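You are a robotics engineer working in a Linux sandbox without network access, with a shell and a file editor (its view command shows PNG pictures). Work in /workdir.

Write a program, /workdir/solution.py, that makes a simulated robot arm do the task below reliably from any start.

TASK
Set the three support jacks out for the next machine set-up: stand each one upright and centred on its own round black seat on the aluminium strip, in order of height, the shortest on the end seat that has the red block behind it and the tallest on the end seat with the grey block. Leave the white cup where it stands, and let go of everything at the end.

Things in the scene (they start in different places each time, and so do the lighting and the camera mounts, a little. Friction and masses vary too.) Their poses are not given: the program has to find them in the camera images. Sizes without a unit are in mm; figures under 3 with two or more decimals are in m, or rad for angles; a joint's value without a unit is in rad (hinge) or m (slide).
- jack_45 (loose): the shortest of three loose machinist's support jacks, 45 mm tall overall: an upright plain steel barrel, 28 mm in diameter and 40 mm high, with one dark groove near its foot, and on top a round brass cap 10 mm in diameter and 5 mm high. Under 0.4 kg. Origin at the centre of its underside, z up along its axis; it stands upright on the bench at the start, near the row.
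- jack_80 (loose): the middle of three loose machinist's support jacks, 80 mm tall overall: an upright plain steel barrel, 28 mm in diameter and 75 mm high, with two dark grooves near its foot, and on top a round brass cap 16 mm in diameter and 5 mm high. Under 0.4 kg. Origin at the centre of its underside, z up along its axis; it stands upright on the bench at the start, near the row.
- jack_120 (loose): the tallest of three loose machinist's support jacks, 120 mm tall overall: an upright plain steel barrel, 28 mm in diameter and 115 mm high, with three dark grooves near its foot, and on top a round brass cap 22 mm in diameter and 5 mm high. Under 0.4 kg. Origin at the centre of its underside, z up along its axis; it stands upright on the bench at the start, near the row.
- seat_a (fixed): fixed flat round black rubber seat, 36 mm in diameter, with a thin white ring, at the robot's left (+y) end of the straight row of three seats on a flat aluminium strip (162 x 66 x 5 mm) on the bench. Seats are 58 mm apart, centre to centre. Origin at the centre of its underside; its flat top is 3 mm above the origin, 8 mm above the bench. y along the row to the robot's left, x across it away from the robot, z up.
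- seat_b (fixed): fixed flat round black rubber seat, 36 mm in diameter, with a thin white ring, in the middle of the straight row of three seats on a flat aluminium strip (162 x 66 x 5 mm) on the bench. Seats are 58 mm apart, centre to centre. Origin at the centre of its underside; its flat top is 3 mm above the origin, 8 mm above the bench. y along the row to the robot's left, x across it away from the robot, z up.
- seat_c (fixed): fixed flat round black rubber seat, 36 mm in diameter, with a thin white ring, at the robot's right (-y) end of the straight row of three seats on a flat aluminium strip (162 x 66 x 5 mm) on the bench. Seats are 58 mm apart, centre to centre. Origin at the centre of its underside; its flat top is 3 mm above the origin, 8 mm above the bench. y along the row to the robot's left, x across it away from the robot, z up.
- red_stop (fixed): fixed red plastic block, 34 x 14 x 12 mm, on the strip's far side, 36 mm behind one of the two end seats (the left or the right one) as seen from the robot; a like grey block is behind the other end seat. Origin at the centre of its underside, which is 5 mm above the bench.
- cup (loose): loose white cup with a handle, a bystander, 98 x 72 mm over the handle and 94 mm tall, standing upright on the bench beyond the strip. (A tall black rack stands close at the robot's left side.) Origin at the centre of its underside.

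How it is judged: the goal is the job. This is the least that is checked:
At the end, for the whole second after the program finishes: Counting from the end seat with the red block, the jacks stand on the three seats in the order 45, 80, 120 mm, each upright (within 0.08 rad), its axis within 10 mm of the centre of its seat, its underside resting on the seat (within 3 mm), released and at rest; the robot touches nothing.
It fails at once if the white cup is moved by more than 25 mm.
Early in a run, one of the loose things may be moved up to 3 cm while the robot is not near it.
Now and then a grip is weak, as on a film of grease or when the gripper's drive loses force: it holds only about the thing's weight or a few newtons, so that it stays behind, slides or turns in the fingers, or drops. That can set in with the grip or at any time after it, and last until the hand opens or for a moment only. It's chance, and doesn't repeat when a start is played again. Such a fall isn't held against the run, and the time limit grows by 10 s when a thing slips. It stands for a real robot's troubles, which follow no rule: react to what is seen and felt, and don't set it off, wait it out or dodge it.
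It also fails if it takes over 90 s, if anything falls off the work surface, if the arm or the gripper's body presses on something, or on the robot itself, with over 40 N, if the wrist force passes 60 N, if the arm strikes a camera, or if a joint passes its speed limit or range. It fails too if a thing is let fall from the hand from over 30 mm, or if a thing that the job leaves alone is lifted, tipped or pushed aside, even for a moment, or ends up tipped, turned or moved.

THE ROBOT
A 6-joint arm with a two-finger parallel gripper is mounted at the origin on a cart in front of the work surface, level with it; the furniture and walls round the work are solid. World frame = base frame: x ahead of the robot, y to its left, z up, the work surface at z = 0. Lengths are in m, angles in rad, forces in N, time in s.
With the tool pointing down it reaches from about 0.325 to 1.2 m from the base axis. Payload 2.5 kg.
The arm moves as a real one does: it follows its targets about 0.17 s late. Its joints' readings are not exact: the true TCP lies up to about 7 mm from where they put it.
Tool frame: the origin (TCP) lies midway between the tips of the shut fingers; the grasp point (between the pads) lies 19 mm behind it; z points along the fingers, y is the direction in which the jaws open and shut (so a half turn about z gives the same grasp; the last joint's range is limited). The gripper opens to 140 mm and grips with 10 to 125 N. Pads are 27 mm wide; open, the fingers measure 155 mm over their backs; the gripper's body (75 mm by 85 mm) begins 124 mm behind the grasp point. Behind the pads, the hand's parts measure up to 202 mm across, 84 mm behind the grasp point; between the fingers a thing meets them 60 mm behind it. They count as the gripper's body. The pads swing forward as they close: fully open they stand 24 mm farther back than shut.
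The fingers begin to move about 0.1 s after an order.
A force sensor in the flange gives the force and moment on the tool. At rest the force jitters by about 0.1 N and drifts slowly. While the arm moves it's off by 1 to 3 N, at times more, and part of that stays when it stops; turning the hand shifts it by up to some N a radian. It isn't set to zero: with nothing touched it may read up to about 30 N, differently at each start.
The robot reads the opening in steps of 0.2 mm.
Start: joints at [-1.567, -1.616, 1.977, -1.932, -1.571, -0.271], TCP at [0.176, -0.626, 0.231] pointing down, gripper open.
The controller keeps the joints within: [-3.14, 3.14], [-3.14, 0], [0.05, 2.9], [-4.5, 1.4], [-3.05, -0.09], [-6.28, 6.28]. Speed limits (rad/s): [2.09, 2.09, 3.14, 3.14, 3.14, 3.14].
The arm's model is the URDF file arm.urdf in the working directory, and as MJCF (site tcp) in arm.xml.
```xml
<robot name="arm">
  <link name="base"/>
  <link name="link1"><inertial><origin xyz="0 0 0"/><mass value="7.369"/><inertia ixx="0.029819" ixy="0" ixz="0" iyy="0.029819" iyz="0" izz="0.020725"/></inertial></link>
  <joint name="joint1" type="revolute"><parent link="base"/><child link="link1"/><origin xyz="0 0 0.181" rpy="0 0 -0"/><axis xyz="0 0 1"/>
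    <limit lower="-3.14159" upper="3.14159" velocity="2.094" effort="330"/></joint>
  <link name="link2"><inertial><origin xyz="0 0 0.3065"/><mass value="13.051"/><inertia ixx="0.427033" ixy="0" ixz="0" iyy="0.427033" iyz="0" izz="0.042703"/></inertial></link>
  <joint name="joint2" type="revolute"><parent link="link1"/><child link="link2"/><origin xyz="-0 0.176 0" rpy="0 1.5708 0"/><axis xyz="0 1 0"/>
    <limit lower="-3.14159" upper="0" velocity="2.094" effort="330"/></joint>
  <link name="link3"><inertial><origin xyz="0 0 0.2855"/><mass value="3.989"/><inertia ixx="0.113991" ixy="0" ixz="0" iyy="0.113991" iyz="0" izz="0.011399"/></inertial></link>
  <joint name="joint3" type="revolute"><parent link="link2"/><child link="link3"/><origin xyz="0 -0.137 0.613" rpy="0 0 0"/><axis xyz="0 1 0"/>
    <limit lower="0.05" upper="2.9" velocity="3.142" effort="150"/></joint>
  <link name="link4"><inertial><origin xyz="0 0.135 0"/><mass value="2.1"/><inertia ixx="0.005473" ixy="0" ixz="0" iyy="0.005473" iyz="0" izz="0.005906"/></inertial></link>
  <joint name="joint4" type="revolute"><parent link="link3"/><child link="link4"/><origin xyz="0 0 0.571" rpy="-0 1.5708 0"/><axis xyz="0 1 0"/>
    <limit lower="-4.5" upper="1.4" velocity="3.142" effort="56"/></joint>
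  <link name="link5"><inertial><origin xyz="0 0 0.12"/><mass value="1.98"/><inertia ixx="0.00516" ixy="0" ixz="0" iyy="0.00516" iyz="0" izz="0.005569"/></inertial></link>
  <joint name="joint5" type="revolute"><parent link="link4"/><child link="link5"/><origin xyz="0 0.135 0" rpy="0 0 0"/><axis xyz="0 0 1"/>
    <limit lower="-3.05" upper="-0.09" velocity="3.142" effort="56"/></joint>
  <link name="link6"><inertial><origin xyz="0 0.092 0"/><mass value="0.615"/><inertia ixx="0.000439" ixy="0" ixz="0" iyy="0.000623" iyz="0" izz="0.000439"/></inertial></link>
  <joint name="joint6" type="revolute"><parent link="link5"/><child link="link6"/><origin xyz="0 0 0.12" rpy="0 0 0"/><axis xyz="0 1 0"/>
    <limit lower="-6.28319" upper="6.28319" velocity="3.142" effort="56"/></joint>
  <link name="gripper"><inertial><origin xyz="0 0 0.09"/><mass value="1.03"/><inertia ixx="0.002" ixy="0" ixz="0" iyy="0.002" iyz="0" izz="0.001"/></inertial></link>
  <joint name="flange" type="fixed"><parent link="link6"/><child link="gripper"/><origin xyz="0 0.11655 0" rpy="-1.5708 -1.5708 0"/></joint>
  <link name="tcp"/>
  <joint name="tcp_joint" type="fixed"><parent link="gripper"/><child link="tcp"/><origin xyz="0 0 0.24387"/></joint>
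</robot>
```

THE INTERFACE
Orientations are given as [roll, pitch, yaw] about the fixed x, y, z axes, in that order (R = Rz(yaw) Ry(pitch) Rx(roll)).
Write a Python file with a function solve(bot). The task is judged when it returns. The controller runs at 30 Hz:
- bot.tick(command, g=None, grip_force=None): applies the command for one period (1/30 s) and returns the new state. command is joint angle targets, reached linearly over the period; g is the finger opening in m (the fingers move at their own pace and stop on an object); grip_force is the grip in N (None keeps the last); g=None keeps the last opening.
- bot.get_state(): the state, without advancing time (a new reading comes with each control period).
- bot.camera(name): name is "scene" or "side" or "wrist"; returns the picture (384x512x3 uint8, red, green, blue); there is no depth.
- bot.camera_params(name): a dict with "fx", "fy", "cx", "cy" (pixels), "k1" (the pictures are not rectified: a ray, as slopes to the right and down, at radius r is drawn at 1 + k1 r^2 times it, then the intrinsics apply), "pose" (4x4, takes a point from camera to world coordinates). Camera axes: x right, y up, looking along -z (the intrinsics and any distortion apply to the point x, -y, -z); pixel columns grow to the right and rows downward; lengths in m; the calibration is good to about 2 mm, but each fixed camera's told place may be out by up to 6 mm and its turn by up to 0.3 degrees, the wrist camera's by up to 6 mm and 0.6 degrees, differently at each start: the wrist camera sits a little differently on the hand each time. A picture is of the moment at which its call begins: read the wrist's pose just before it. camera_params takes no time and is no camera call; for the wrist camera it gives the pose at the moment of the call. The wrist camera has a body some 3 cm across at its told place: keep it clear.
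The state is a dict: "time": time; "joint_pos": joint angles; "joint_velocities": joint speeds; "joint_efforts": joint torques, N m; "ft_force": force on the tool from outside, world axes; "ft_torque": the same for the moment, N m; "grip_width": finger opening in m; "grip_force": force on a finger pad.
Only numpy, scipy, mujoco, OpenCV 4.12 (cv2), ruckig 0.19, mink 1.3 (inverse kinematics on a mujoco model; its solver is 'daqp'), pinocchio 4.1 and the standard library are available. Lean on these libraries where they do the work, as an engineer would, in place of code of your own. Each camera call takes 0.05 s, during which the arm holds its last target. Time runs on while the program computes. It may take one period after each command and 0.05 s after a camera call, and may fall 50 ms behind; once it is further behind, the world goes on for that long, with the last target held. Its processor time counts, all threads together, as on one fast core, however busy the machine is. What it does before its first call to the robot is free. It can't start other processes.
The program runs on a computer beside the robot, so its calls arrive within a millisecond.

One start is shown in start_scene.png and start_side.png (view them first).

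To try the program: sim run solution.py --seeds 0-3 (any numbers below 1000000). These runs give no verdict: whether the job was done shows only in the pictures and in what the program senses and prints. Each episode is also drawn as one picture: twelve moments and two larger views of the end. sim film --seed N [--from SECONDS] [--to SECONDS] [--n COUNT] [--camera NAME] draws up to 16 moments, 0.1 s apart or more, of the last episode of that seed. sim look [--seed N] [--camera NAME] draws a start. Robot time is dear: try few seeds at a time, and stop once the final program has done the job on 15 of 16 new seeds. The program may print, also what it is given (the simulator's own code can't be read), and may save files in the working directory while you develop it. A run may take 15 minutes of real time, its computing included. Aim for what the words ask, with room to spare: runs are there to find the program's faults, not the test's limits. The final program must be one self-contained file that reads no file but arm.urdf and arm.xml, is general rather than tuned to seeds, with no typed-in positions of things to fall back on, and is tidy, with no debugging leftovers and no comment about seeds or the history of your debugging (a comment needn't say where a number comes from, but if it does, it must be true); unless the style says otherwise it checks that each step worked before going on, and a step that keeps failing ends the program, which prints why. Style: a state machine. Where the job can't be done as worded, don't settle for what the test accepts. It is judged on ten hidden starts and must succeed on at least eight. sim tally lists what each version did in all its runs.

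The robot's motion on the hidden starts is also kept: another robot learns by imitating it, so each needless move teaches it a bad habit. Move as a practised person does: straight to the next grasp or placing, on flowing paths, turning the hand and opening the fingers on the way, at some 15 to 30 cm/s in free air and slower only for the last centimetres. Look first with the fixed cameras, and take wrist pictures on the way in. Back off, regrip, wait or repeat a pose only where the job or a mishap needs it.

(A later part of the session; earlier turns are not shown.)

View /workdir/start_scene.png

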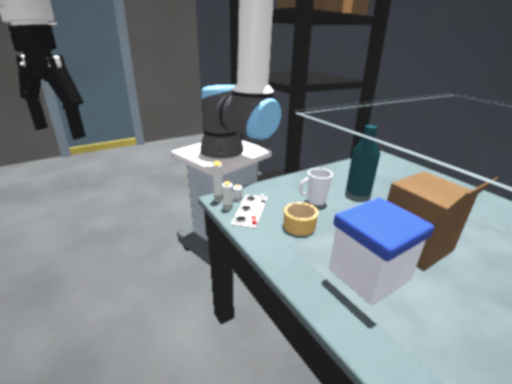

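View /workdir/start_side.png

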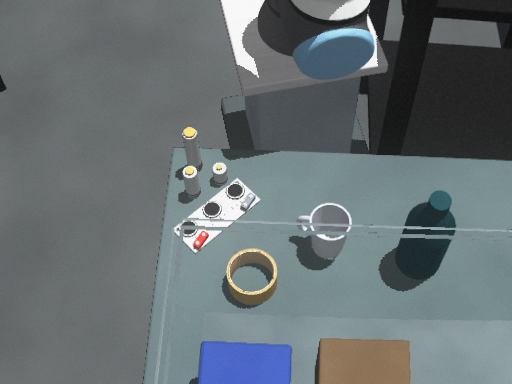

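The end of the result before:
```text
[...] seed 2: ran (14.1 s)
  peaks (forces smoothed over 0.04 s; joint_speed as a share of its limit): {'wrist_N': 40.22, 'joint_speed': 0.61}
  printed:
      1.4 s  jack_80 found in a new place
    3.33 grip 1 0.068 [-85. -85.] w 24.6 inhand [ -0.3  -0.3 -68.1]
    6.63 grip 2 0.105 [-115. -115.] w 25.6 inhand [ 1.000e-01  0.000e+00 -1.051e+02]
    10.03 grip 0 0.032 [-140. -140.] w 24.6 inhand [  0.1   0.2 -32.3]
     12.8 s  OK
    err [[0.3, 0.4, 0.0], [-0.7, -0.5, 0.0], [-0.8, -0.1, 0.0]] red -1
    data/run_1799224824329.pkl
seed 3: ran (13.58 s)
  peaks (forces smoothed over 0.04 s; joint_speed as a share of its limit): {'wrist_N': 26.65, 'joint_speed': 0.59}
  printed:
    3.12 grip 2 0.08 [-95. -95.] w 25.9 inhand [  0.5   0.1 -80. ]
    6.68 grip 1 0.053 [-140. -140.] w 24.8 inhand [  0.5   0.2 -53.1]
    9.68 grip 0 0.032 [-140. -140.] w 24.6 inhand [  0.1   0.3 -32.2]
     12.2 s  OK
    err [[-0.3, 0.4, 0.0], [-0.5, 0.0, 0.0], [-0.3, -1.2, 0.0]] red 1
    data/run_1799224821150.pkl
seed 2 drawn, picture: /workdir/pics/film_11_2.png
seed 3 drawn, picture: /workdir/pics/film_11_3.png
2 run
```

View /workdir/pics/film_11_2.png

```bash
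cd /workdir; cat > show.py <<'E'
import pickle,sys,numpy as np,cv2
np.set_printoptions(precision=1,suppress=True,linewidth=200)
L,P=pickle.load(open(sys.argv[1],'rb'));t0,t1=map(float,sys.argv[2:4]);F0=None
for n,q,s,p,ld,g in L:
    if t0<=s['time']<=t1:
        if F0 is None:F0=s['ft_force']
        print('%.2f %-8s'%(s['time'],n),p[:3]*1e3,g*1e3,'load %.2f'%ld,s['ft_force']-F0,'w %.1f f %.1f'%(s['grip_width']*1e3,s['grip_force']))
W=[]
for p in P:
    if t0<=p['s']['time']<=t1:
        im=p['im'][...,::-1].copy()
        if p['n']=='side': im=cv2.resize(im[80:272,100:356],None,fx=2,fy=2)
        cv2.putText(im,'%.2f'%p['s']['time'],(5,20),0,.7,(0,255,255),2);W.append(im)
W=W[:20]
while len(W)%4: W.append(W[0]*0)
if W: cv2.imwrite('a.png',np.vstack([np.hstack(W[i:i+4]) for i in range(0,len(W),4)]))
E
python show.py data/run_1799224824329.pkl 0 13 | awk '$1>2.6 && $1<8.7'
```

View /workdir/a.png

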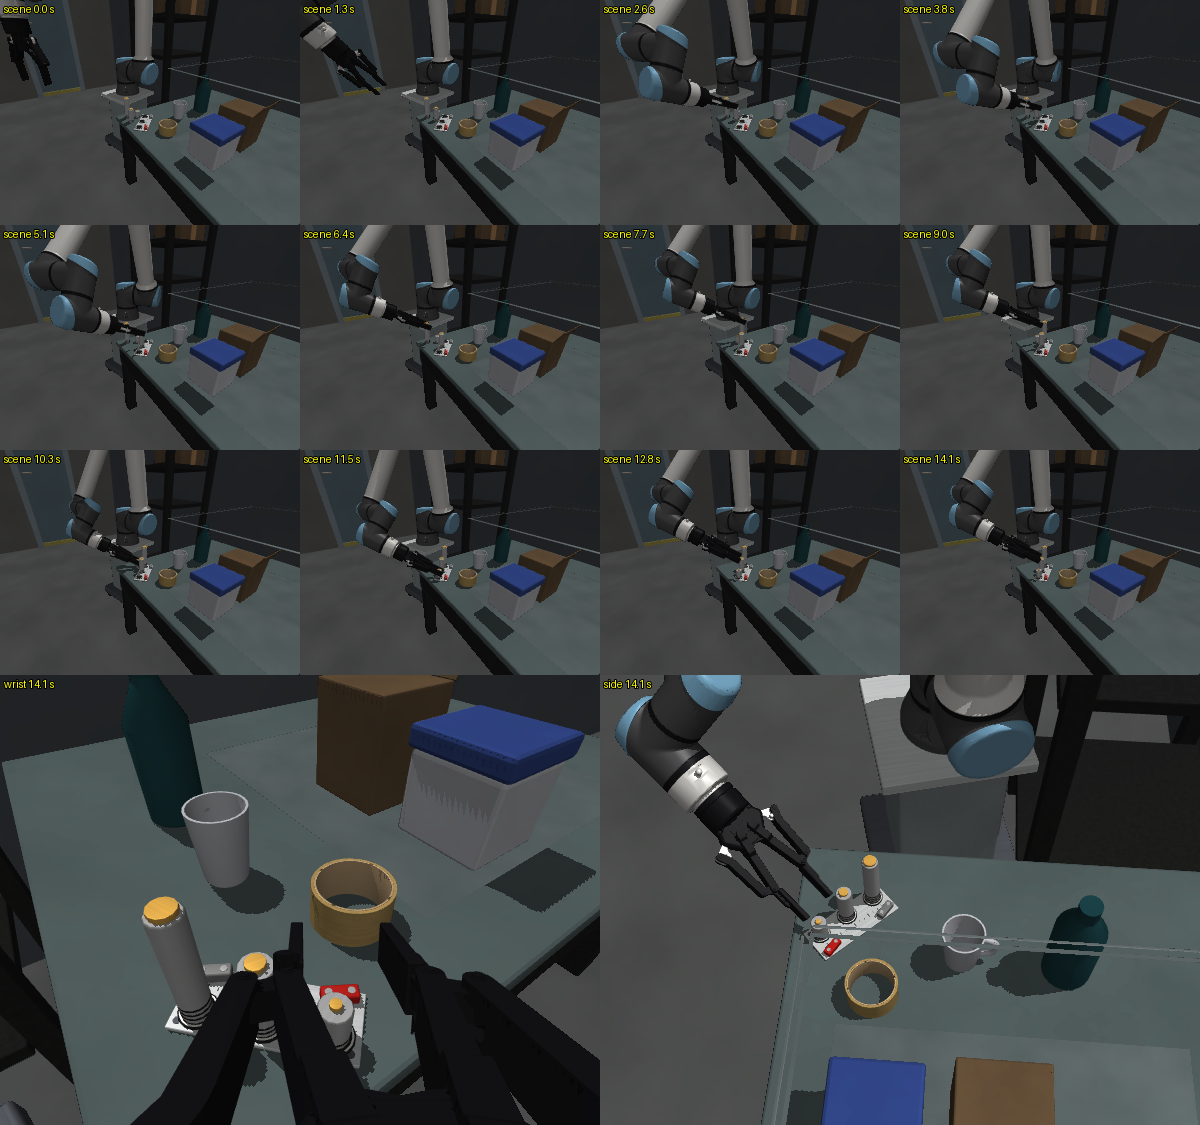

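```text
2.65 reach    [ 396.2 -302.7  100.4] [ 394.7 -325.4  120.7] load 1.85 [-2.7  2.3 -1.2] w 48.0 f 0.0
2.68 reach    [ 396.  -297.3   95. ] [ 392.  -310.7  105.7] load 2.02 [-3.6  1.6 -0.3] w 48.0 f 0.0
2.72 reach    [ 395.7 -292.3   90.2] [ 390.8 -305.9  100.9] load 1.96 [-2.8  0.9  0.1] w 48.0 f 0.0
2.75 reach    [ 395.4 -287.9   85.7] [ 389.8 -302.1   96.8] load 1.91 [-2.6  1.5  0.2] w 48.0 f 0.0
2.78 reach    [ 395.1 -284.    81.8] [ 388.9 -298.5   92.9] load 1.91 [-2.9  0.8 -0.3] w 48.0 f 0.0
2.82 reach    [ 394.8 -280.5   78.3] [ 388.2 -295.1   89.2] load 1.91 [-3.8 -0.1 -0.1] w 48.0 f 0.0
2.85 reach    [ 394.5 -277.5   75.3] [ 387.5 -291.9   85.6] load 1.92 [-3.4  1.   0.3] w 48.0 f 0.0
2.88 reach    [ 394.3 -274.9   72.7] [ 387.  -288.9   82.3] load 1.92 [-3.5  1.3  0.3] w 48.0 f 0.0
2.92 reach    [ 394.1 -272.9   70.7] [ 386.5 -286.1   79.3] load 1.92 [-2.5  1.   0.5] w 48.0 f 0.0
2.95 reach    [ 394.  -271.5   69.3] [ 386.2 -283.6   76.6] load 1.92 [-3.   0.2  0.7] w 48.0 f 0.0
2.98 reach    [ 394.  -270.7   68.5] [ 385.9 -281.3   74.2] load 1.92 [-2.8  0.6  0.2] w 48.0 f 0.0
3.02 reach    [ 393.9 -270.3   68.1] [ 385.6 -279.3   72.2] load 1.93 [-2.7  0.7  0. ] w 48.0 f 0.0
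3.05 reach    [ 393.9 -270.2   68. ] [ 385.4 -277.8   70.7] load 1.94 [-2.9  0.4  0.6] w 48.0 f 0.0
3.08 reach    [ 393.9 -270.2   68. ] [ 385.3 -276.9   69.7] load 1.92 [-2.6  0.5  0.7] w 48.0 f 0.0
3.12 grip     [ 393.9 -270.2   68. ] [ 385.3 -276.3   69.2] load 1.92 [-2.5  0.3  1. ] w 48.0 f 0.0
3.15 grip     [ 393.9 -270.2   68. ] [ 385.2 -276.2   69.1] load 1.90 [-2.   0.2  1.1] w 48.0 f 0.0
3.23 grip     [ 393.9 -270.2   68. ] [ 385.2 -276.3   69.1] load 0.00 [-2.7 -0.4  1.3] w 45.7 f 0.0
3.27 grip     [ 393.9 -270.2   68. ] [ 385.3 -276.7   69.4] load -0.01 [-2.7  0.   1.3] w 38.1 f 0.0
3.30 grip     [ 393.9 -270.2   68. ] [ 385.3 -276.9   69.5] load -0.01 [-2.3  0.1  1.1] w 29.9 f 0.0
3.33 grip     [ 393.9 -270.2   68. ] [ 385.3 -276.9   69.5] load -0.01 [-2.7 -1.1  6. ] w 24.6 f 40.7
3.42 carry    [ 385.2 -275.1   68.1] [ 385.3 -276.9   69.6] load -1.15 [-2.4 -0.5  2.1] w 24.6 f 40.5
3.45 carry    [ 385.2 -275.1   68.3] [ 385.3 -277.1   69.7] load -0.34 [-2.9 -0.5  2.2] w 24.6 f 40.5
3.48 carry    [ 385.2 -275.1   69. ] [ 385.3 -277.    69.7] load -0.28 [-1.8  0.3  1.2] w 24.6 f 40.4
3.52 carry    [ 385.2 -275.1   70.3] [ 385.3 -277.    69.7] load -0.00 [-1.7  0.4 -0.9] w 24.6 f 40.3
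3.55 carry    [ 385.2 -275.1   72.4] [ 385.3 -277.    69.8] load 0.54 [-2.1  0.1 -1.2] w 24.6 f 40.3
3.58 carry    [ 385.3 -275.1   75.5] [ 385.3 -277.    70.2] load 0.59 [-2.5  0.1 -1.6] w 24.6 f 40.3
3.62 carry    [ 385.5 -275.1   78.4] [ 385.3 -276.9   71.1] load 0.65 [-2.9  0.  -2. ] w 24.6 f 40.3
3.65 carry    [ 386.2 -275.    80.6] [ 385.3 -276.8   72.7] load 0.67 [-3.1  0.1 -2.2] w 24.6 f 40.3
3.68 carry    [ 387.5 -274.8   81.9] [ 385.3 -276.8   75.2] load 0.56 [-3.6 -0.6 -0.3] w 24.6 f 40.3
3.72 carry    [ 389.8 -274.6   82.7] [ 385.5 -276.8   78. ] load 0.41 [-4.1 -0.2 -0. ] w 24.6 f 40.3
3.75 carry    [ 392.9 -274.2   83. ] [ 386.  -276.9   80.7] load 0.31 [-4.8  0.5  0.9] w 24.6 f 40.3
3.78 carry    [ 396.6 -273.8   83. ] [ 387.  -276.9   82.7] load 0.30 [-4.8  0.9  0.3] w 24.8 f 35.5
3.82 carry    [ 401.  -273.3   83. ] [ 388.8 -276.8   83.9] load 0.33 [-4.7  0.6  0.3] w 24.9 f 33.4
3.85 carry    [ 406.  -272.7   83. ] [ 391.4 -276.6   84.6] load 0.36 [-4.3  0.4  0.7] w 24.9 f 32.9
3.88 carry    [ 410.6 -272.2   83. ] [ 394.7 -276.2   84.9] load 0.42 [-4.4  0.8 -0.1] w 24.9 f 32.8
3.92 carry    [ 414.4 -271.8   83. ] [ 398.8 -275.7   84.9] load 0.45 [-3.5  0.8 -0.4] w 24.9 f 32.8
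3.95 carry    [ 417.7 -271.4   82.9] [ 403.4 -275.2   84.8] load 0.46 [-2.   0.7 -0.4] w 24.9 f 32.8
3.98 carry    [ 420.2 -271.1   82.6] [ 408.1 -274.7   84.7] load 0.47 [-1.5  1.1 -0.9] w 24.9 f 32.8
4.02 carry    [ 422.  -270.9   82.1] [ 412.5 -274.2   84.7] load 0.46 [-2.1  0.4 -1.7] w 24.9 f 32.8
4.05 carry    [ 422.9 -270.8   80.9] [ 416.3 -273.7   84.5] load 0.44 [-0.8 -0.1 -0.6] w 24.9 f 32.8
4.08 carry    [ 423.2 -270.8   79. ] [ 419.3 -273.3   84.3] load 0.42 [-1.4  0.1 -0.1] w 24.9 f 32.8
4.12 carry    [ 423.3 -270.8   77.4] [ 421.6 -273.1   83.9] load 0.37 [-2.2  0.2  0.7] w 24.9 f 32.8
4.15 carry    [ 423.3 -270.8   76.5] [ 423.1 -272.9   83. ] load 0.32 [-2.6  0.4 -0.1] w 24.9 f 32.8
4.18 carry    [ 423.3 -270.8   76.2] [ 423.8 -272.9   81.6] load 0.40 [-3.4  0.5 -0.4] w 24.9 f 32.8
4.22 carry    [ 423.3 -270.8   76.1] [ 424.  -272.8   80. ] load 0.55 [-2.5  1.  -1.6] w 24.9 f 32.8
4.25 carry    [ 423.3 -270.8   76.1] [ 423.9 -272.7   78.6] load 0.60 [-2.6  0.9  3.5] w 24.9 f 32.7
4.28 set_down [ 423.3 -270.8   76.1] [ 423.7 -272.6   77.8] load -0.85 [-1.8  0.1  4.4] w 24.9 f 32.7
4.32 set_down [ 423.3 -270.8   76.1] [ 423.6 -272.6   77.5] load -0.84 [-2.1  0.4  4.3] w 24.9 f 32.7
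4.35 set_down [ 423.3 -270.8   76.1] [ 423.6 -272.6   77.5] load -0.82 [-1.7  0.4  2.5] w 24.9 f 32.6
4.38 set_down [ 423.3 -270.8   76.1] [ 423.5 -272.7   77.5] load -0.37 [-1.1  0.5  1.7] w 24.9 f 32.5
4.42 release  [ 423.3 -270.8   76.1] [ 423.5 -272.7   77.5] load -0.06 [-1.1  0.5  1.2] w 24.9 f 32.5
4.45 release  [ 423.3 -270.8   76.1] [ 423.5 -272.7   77.6] load 0.13 [-1.6  0.8  0.6] w 24.9 f 32.5
4.48 release  [ 423.3 -270.8   76.1] [ 423.5 -272.7   77.6] load 0.22 [-1.9  0.7  0.4] w 24.9 f 32.5
4.52 release  [ 423.3 -270.8   76.1] [ 423.5 -272.7   77.6] load 0.27 [-2.3  0.6  1.5] w 30.9 f 0.0
4.55 release  [ 423.3 -270.8   76.1] [ 423.4 -272.7   77.6] load -0.03 [-1.9  0.6  1.4] w 38.9 f 0.0
4.58 release  [ 423.3 -270.8   76.1] [ 423.4 -272.7   77.6] load -0.01 [-2.2  0.8  1.9] w 46.5 f 0.0
4.67 reach    [ 423.3 -270.8   75.9] [ 423.4 -272.7   77.6] load -0.01 [-2.   0.7  1.5] w 48.0 f 0.0
4.70 reach    [ 423.3 -270.9   76. ] [ 423.4 -272.7   77.6] load -0.00 [-2.3  0.7  1.6] w 48.0 f 0.0
4.73 reach    [ 423.4 -271.4   76.5] [ 423.4 -272.7   77.6] load -0.00 [-2.   1.   1.8] w 48.0 f 0.0
4.77 reach    [ 423.4 -272.3   77.4] [ 423.4 -272.7   77.7] load -0.00 [-2.2  1.3  1.1] w 48.0 f 0.0
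4.80 reach    [ 423.6 -273.8   78.9] [ 423.4 -272.8   77.8] load 0.01 [-2.2  1.3  0.8] w 48.0 f 0.0
4.83 reach    [ 423.8 -276.    81.1] [ 423.4 -273.    78.1] load 0.03 [-2.   1.7  0.5] w 48.0 f 0.0
4.87 reach    [ 424.  -278.6   83.7] [ 423.4 -273.7   78.7] load 0.04 [-2.5  1.6 -0.2] w 48.0 f 0.0
4.90 reach    [ 424.2 -281.8   86.9] [ 423.5 -274.7   79.9] load 0.04 [-3.1  1.4 -0.6] w 48.0 f 0.0
4.93 reach    [ 424.4 -285.3   90.4] [ 423.6 -276.4   81.6] load 0.04 [-3.2  1.5 -0.4] w 48.0 f 0.0
4.97 reach    [ 424.6 -289.4   94.5] [ 423.8 -278.8   84. ] load 0.03 [-3.1  1.2 -0.3] w 48.0 f 0.0
5.00 reach    [ 424.6 -294.    99. ] [ 424.1 -281.7   86.8] load 0.03 [-3.1  1.6 -1.9] w 48.0 f 0.0
5.03 reach    [ 424.2 -299.   104. ] [ 424.3 -285.1   90.2] load 0.02 [-3.4  1.5 -1.3] w 48.0 f 0.0
5.07 reach    [ 423.3 -304.1  108.9] [ 424.6 -289.    94. ] load 0.02 [-2.4  1.3 -0.7] w 48.0 f 0.0
5.10 reach    [ 421.7 -308.6  113.2] [ 424.7 -293.3   98.3] load 0.02 [-0.9  0.5 -1.1] w 48.0 f 0.0
5.13 reach    [ 419.5 -312.6  116.8] [ 424.6 -298.2  103.1] load 0.01 [-1.7 -0.1  0.6] w 48.0 f 0.0
5.17 reach    [ 416.6 -316.2  120. ] [ 424.  -303.3  108. ] load -0.03 [-1.5 -0.4  0.5] w 48.0 f 0.0
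5.20 reach    [ 412.8 -319.5  122.8] [ 423.  -308.4  112.7] load -0.06 [-0.9  0.1  0.3] w 48.0 f 0.0
5.23 reach    [ 408.  -322.6  125.2] [ 421.2 -313.   116.9] load -0.06 [-0.5  0.5  0.8] w 48.0 f 0.0
5.27 reach    [ 402.3 -325.6  127.4] [ 418.7 -317.   120.4] load -0.05 [0.3 0.4 1.3] w 48.0 f 0.0
5.30 reach    [ 395.8 -328.3  129.2] [ 415.3 -320.6  123.6] load -0.05 [-0.5  0.9  0.3] w 48.0 f 0.0
5.33 reach    [ 388.6 -330.8  130.8] [ 411.  -323.8  126.2] load -0.04 [-0.3  0.6  0.3] w 48.0 f 0.0
5.37 reach    [ 380.9 -333.1  132.1] [ 405.8 -326.9  128.6] load -0.05 [-0.6  1.3  0.2] w 48.0 f 0.0
5.40 reach    [ 373.1 -335.1  133.1] [ 399.6 -329.8  130.6] load -0.03 [-1.   1.5  1.3] w 48.0 f 0.0
5.43 reach    [ 365.3 -336.8  133.9] [ 392.6 -332.5  132.3] load -0.03 [-2.   0.7  1.5] w 48.0 f 0.0
5.47 reach    [ 357.4 -338.2  134.4] [ 385.  -335.   133.8] load -0.03 [-2.2 -0.3  1.1] w 48.0 f 0.0
5.50 reach    [ 349.7 -339.3  134.8] [ 377.1 -337.2  134.9] load -0.01 [-3.6 -0.   0.7] w 48.0 f 0.0
5.53 reach    [ 342.5 -340.1  134.9] [ 369.  -339.1  135.8] load -0.01 [-3.7  0.3  1.5] w 48.0 f 0.0
5.57 reach    [ 336.  -340.5  134.8] [ 360.9 -340.7  136.5] load -0.00 [-3.8  1.   1.2] w 48.0 f 0.0
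5.60 reach    [ 330.  -340.5  134.6] [ 353.  -342.   136.9] load 0.01 [-3.7  1.3  1.5] w 48.0 f 0.0
5.63 reach    [ 324.6 -340.3  134.2] [ 345.4 -342.9  137.1] load 0.02 [-4.2  0.6  1.1] w 48.0 f 0.0
5.67 reach    [ 319.9 -339.6  133.6] [ 338.3 -343.4  137.1] load 0.02 [-3.5 -0.1  0.3] w 48.0 f 0.0
5.70 reach    [ 316.  -338.4  132.8] [ 331.9 -343.6  136.9] load 0.02 [-3.2  0.3  1.5] w 48.0 f 0.0
5.73 reach    [ 312.9 -336.8  131.7] [ 326.2 -343.3  136.6] load 0.03 [-3.5 -0.4  1.3] w 48.0 f 0.0
5.77 reach    [ 310.7 -334.7  130.5] [ 321.1 -342.8  136. ] load 0.03 [-3.8 -0.5  2.1] w 48.0 f 0.0
5.80 reach    [ 309.3 -332.1  129. ] [ 316.8 -341.8  135.3] load 0.03 [-4.1  0.2  1. ] w 48.0 f 0.0
5.88 reach    [ 308.6 -328.9  127.2] [ 313.3 -340.3  134.3] load 0.03 [-3.3  0.7  0.6] w 48.0 f 0.0
5.92 reach    [ 308.8 -324.9  125.1] [ 308.3 -334.8  131.1] load 0.01 [-4.   0.6  1. ] w 48.0 f 0.0
5.95 reach    [ 309.7 -320.3  122.7] [ 307.4 -332.5  129.9] load 0.02 [-3.8  0.1  0.9] w 48.0 f 0.0
5.98 reach    [ 311.2 -315.2  120. ] [ 307.  -330.2  128.6] load 0.02 [-3.7 -0.5  1.5] w 48.0 f 0.0
6.02 reach    [ 313.3 -309.8  117.2] [ 307.1 -327.4  127. ] load 0.02 [-4.1 -0.2  1.2] w 48.0 f 0.0
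6.05 reach    [ 315.4 -304.8  114.6] [ 307.9 -323.8  125.1] load 0.02 [-5.1  0.3  2.4] w 48.0 f 0.0
6.08 reach    [ 317.3 -300.4  112.3] [ 309.3 -319.3  122.7] load 0.02 [-4.   0.6  1. ] w 48.0 f 0.0
6.12 reach    [ 319.  -296.5  110.4] [ 311.1 -314.3  120. ] load 0.01 [-3.4  1.1  0.7] w 48.0 f 0.0
6.15 reach    [ 320.5 -293.3  108.7] [ 313.3 -309.1  117.4] load -0.00 [-2.7  2.7  0.3] w 48.0 f 0.0
6.18 reach    [ 321.8 -290.5  107.3] [ 315.4 -304.2  114.9] load -0.01 [-2.8  2.5  0.3] w 48.0 f 0.0
6.22 reach    [ 322.8 -288.5  106.2] [ 317.4 -299.8  112.7] load -0.02 [-1.9  1.4  0.5] w 48.0 f 0.0
6.25 reach    [ 323.4 -287.1  105.5] [ 319.1 -296.   110.9] load -0.03 [-2.2  1.   0.3] w 48.0 f 0.0
6.28 reach    [ 323.7 -286.5  105.2] [ 320.6 -292.9  109.3] load -0.02 [-2.4  1.5  0.1] w 48.0 f 0.0
6.32 reach    [ 323.8 -286.2  105. ] [ 321.7 -290.5  108.1] load -0.02 [-2.1  1.5  0.4] w 48.0 f 0.0
6.35 reach    [ 323.9 -286.1  105. ] [ 322.6 -288.8  107.2] load -0.03 [-2.5  2.2  0.5] w 48.0 f 0.0
6.38 reach    [ 323.9 -286.1  105. ] [ 323.1 -287.7  106.7] load -0.03 [-2.7  1.4  0.5] w 48.0 f 0.0
6.42 grip     [ 323.9 -286.1  105. ] [ 323.3 -287.2  106.4] load -0.02 [-2.5  1.1  0.6] w 48.0 f 0.0
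6.45 grip     [ 323.9 -286.1  105. ] [ 323.4 -287.1  106.4] load -0.02 [-3.   0.8  1.1] w 48.0 f 0.0
6.53 grip     [ 323.9 -286.1  105. ] [ 323.4 -287.2  106.4] load 0.00 [-2.5  0.6  0.9] w 45.7 f 0.0
6.57 grip     [ 323.9 -286.1  105. ] [ 323.2 -287.6  106.5] load 0.01 [-3.2  1.   0.7] w 38.1 f 0.0
6.60 grip     [ 323.9 -286.1  105. ] [ 323.2 -287.7  106.6] load 0.01 [-3.5  0.5  0.6] w 29.9 f 0.0
6.63 grip     [ 323.9 -286.1  105. ] [ 323.2 -287.7  106.6] load 0.01 [-2.8  0.2  5.6] w 25.6 f 41.9
6.72 carry    [ 323.5 -285.7  105.2] [ 323.2 -287.8  106.7] load -1.28 [-2.8  0.7  3.4] w 25.6 f 41.8
6.75 carry    [ 323.5 -285.7  105.4] [ 323.2 -287.9  106.7] load -0.69 [-3.   0.7  3. ] w 25.6 f 41.7
6.78 carry    [ 323.5 -285.7  106. ] [ 323.2 -287.9  106.7] load -0.60 [-3.   0.2  1.7] w 25.6 f 41.7
6.82 carry    [ 323.5 -285.7  107.3] [ 323.2 -287.9  106.7] load -0.25 [-2.7  1.1 -2.6] w 25.6 f 41.5
6.85 carry    [ 323.5 -285.7  109.5] [ 323.2 -287.9  106.8] load 1.01 [-2.6  0.8 -2.8] w 25.6 f 41.5
6.88 carry    [ 323.5 -285.4  112.5] [ 323.1 -287.8  107.2] load 1.03 [-2.2  1.1 -3.3] w 25.6 f 41.5
6.92 carry    [ 323.4 -284.5  115. ] [ 323.1 -287.7  108.1] load 1.09 [-2.5  0.9 -3.3] w 25.6 f 41.5
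6.95 carry    [ 323.1 -282.9  116.7] [ 323.1 -287.6  109.7] load 1.12 [-2.4  0.9 -2.9] w 25.6 f 41.5
6.98 carry    [ 322.8 -280.3  117.9] [ 323.1 -287.4  112.1] load 0.99 [-2.1 -0.2 -1.3] w 25.6 f 41.5
7.02 carry    [ 322.3 -276.9  118.7] [ 323.  -287.   114.7] load 0.85 [-2.1 -0.8 -1.2] w 25.6 f 41.5
7.05 carry    [ 321.7 -272.8  119.2] [ 322.8 -286.   117. ] load 0.84 [-2.4 -0.9 -1.5] w 25.6 f 41.5
7.08 carry    [ 321.1 -267.9  119.5] [ 322.6 -284.2  118.7] load 0.86 [-2.7 -0.5 -1.3] w 25.6 f 41.5
7.12 carry    [ 320.6 -262.4  119.8] [ 322.2 -281.3  119.9] load 0.88 [-1.6 -0.3 -1.4] w 25.6 f 41.5
7.15 carry    [ 320.3 -256.4  119.9] [ 321.6 -277.6  120.6] load 0.92 [-1.8 -0.5 -1.2] w 25.6 f 41.5
7.18 carry    [ 320.2 -250.4  120. ] [ 321.1 -273.1  121.1] load 0.94 [-3.  -0.4 -1.5] w 25.6 f 41.5
7.22 carry    [ 320.4 -244.4  120. ] [ 320.5 -267.8  121.4] load 0.94 [-2.6  0.5 -2.1] w 25.6 f 41.5
7.25 carry    [ 320.9 -238.4  120. ] [ 320.1 -262.   121.6] load 0.91 [-3.6  0.3 -1.7] w 25.6 f 41.5
7.28 carry    [ 321.9 -232.5  120. ] [ 319.9 -255.9  121.7] load 0.88 [-3.7  0.3 -1.2] w 25.6 f 41.5
7.32 carry    [ 323.4 -226.7  120. ] [ 319.9 -249.7  121.7] load 0.89 [-4.9  0.6 -2.5] w 25.6 f 41.5
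7.35 carry    [ 325.5 -221.1  120. ] [ 320.2 -243.5  121.7] load 0.89 [-4.2  1.5 -2.3] w 25.6 f 41.5
7.38 carry    [ 328.2 -215.9  120. ] [ 321.  -237.4  121.7] load 0.89 [-3.8  1.  -2.4] w 25.6 f 41.5
7.42 carry    [ 331.5 -211.8  120. ] [ 322.2 -231.5  121.6] load 0.89 [-3.5  0.8 -2.5] w 25.6 f 41.5
7.45 carry    [ 335.1 -208.8  120. ] [ 324.  -225.7  121.6] load 0.88 [-3.8  1.6 -2.4] w 25.6 f 41.5
7.48 carry    [ 339.1 -206.7  120. ] [ 326.5 -220.3  121.6] load 0.80 [-3.6  2.5 -2.5] w 25.6 f 41.5
7.52 carry    [ 343.6 -205.6  120. ] [ 329.5 -215.5  121.5] load 0.75 [-2.8  2.7 -2.5] w 25.6 f 41.5
7.55 carry    [ 348.9 -205.3  120. ] [ 332.9 -211.8  121.5] load 0.75 [-3.7  2.5 -1.6] w 25.6 f 41.5
7.58 carry    [ 354.7 -205.8  120. ] [ 336.7 -209.1  121.5] load 0.76 [-3.3  2.6 -1.5] w 25.6 f 41.5
7.62 carry    [ 360.6 -207.   120. ] [ 341.  -207.4  121.4] load 0.77 [-3.9  1.9 -1.5] w 25.6 f 41.5
7.65 carry    [ 366.4 -208.7  119.9] [ 345.9 -206.7  121.4] load 0.78 [-3.8  1.9 -2.4] w 25.6 f 41.5
7.68 carry    [ 372.  -210.6  119.8] [ 351.3 -206.9  121.4] load 0.79 [-3.2  1.  -1.7] w 25.6 f 41.5
7.72 carry    [ 377.3 -212.6  119.7] [ 357.1 -207.9  121.4] load 0.80 [-2.7  1.8 -2.8] w 25.6 f 41.5
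7.75 carry    [ 381.9 -214.5  119.5] [ 362.9 -209.4  121.3] load 0.81 [-2.7  1.5 -3.1] w 25.6 f 41.5
7.78 carry    [ 385.9 -216.2  119.3] [ 368.7 -211.4  121.3] load 0.82 [-3.2  1.1 -2.6] w 25.6 f 41.5
7.82 carry    [ 389.2 -217.7  119. ] [ 374.2 -213.5  121.2] load 0.83 [-2.3  0.9 -1.4] w 25.6 f 41.5
7.85 carry    [ 391.9 -218.8  118.5] [ 379.3 -215.6  121.1] load 0.85 [-2.7  0.3 -2.3] w 25.6 f 41.5
7.88 carry    [ 393.9 -219.7  117.7] [ 383.7 -217.5  120.9] load 0.85 [-2.4 -0.3 -1.8] w 25.6 f 41.5
7.92 carry    [ 395.  -220.2  116.5] [ 387.4 -219.2  120.6] load 0.84 [-1.9  0.4 -1.6] w 25.6 f 41.5
7.95 carry    [ 395.4 -220.3  115. ] [ 390.6 -220.6  120.2] load 0.82 [-2.1  0.4 -1.3] w 25.6 f 41.5
7.98 carry    [ 395.4 -220.3  113.8] [ 393.  -221.7  119.6] load 0.78 [-1.4  0.5 -1.1] w 25.6 f 41.5
8.02 carry    [ 395.4 -220.3  113.3] [ 394.5 -222.4  118.6] load 0.78 [-1.7  0.3 -1.5] w 25.6 f 41.5
8.05 carry    [ 395.4 -220.3  113.1] [ 395.4 -222.8  117.3] load 0.88 [-2.2  1.4 -2.2] w 25.6 f 41.5
8.08 carry    [ 395.4 -220.3  113.1] [ 395.6 -222.8  116. ] load 0.99 [-3.   1.7 -2.1] w 25.6 f 41.5
8.12 set_down [ 395.4 -220.3  113.1] [ 395.5 -222.7  115.1] load 1.00 [-3.   1.1 14.1] w 25.6 f 42.2
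8.15 set_down [ 395.4 -220.3  113.1] [ 395.5 -222.5  114.7] load -3.69 [-2.7  0.6 12.3] w 25.6 f 42.2
8.18 set_down [ 395.4 -220.3  113.1] [ 395.4 -222.6  114.7] load -3.10 [-2.8  0.1 10.2] w 25.6 f 42.1
8.22 set_down [ 395.4 -220.3  113.1] [ 395.4 -222.6  114.7] load -2.53 [-2.6  0.6  8.6] w 25.6 f 42.0
8.25 release  [ 395.4 -220.3  113.1] [ 395.3 -222.6  114.7] load -2.09 [-2.6  0.8  7.6] w 25.6 f 41.9
8.28 release  [ 395.4 -220.3  113.1] [ 395.3 -222.6  114.8] load -1.79 [-2.   0.7  6.8] w 25.6 f 41.9
8.32 release  [ 395.4 -220.3  113.1] [ 395.3 -222.6  114.8] load -1.59 [-2.   0.6  6.2] w 25.6 f 41.9
8.35 release  [ 395.4 -220.3  113.1] [ 395.2 -222.6  114.8] load -1.45 [-2.7  1.3  1.4] w 31.5 f 0.0
8.38 release  [ 395.4 -220.3  113.1] [ 395.2 -222.6  114.7] load 0.03 [-3.2  0.9  1.5] w 39.8 f 0.0
8.42 release  [ 395.4 -220.3  113.1] [ 395.1 -222.5  114.7] load 0.01 [-2.8  1.2  1.1] w 46.7 f 0.0
8.50 reach    [ 395.1 -220.3  113.1] [ 395.1 -222.5  114.6] load 0.01 [-2.5  1.3  1. ] w 48.0 f 0.0
8.53 reach    [ 395.  -220.4  113.2] [ 395.1 -222.5  114.6] load 0.00 [-3.   1.4  1.4] w 48.0 f 0.0
8.57 reach    [ 394.8 -221.   113.5] [ 395.1 -222.4  114.6] load 0.01 [-2.4  1.1  1.1] w 48.0 f 0.0
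8.60 reach    [ 394.3 -222.   114. ] [ 395.1 -222.5  114.6] load 0.00 [-2.3  1.3  1. ] w 48.0 f 0.0
8.63 reach    [ 393.5 -223.8  115. ] [ 395.  -222.5  114.7] load -0.00 [-2.3  1.2  0.8] w 48.0 f 0.0
8.67 reach    [ 392.3 -226.3  116.2] [ 394.8 -222.9  114.9] load 0.00 [-1.9  2.1  0.6] w 48.0 f 0.0
```

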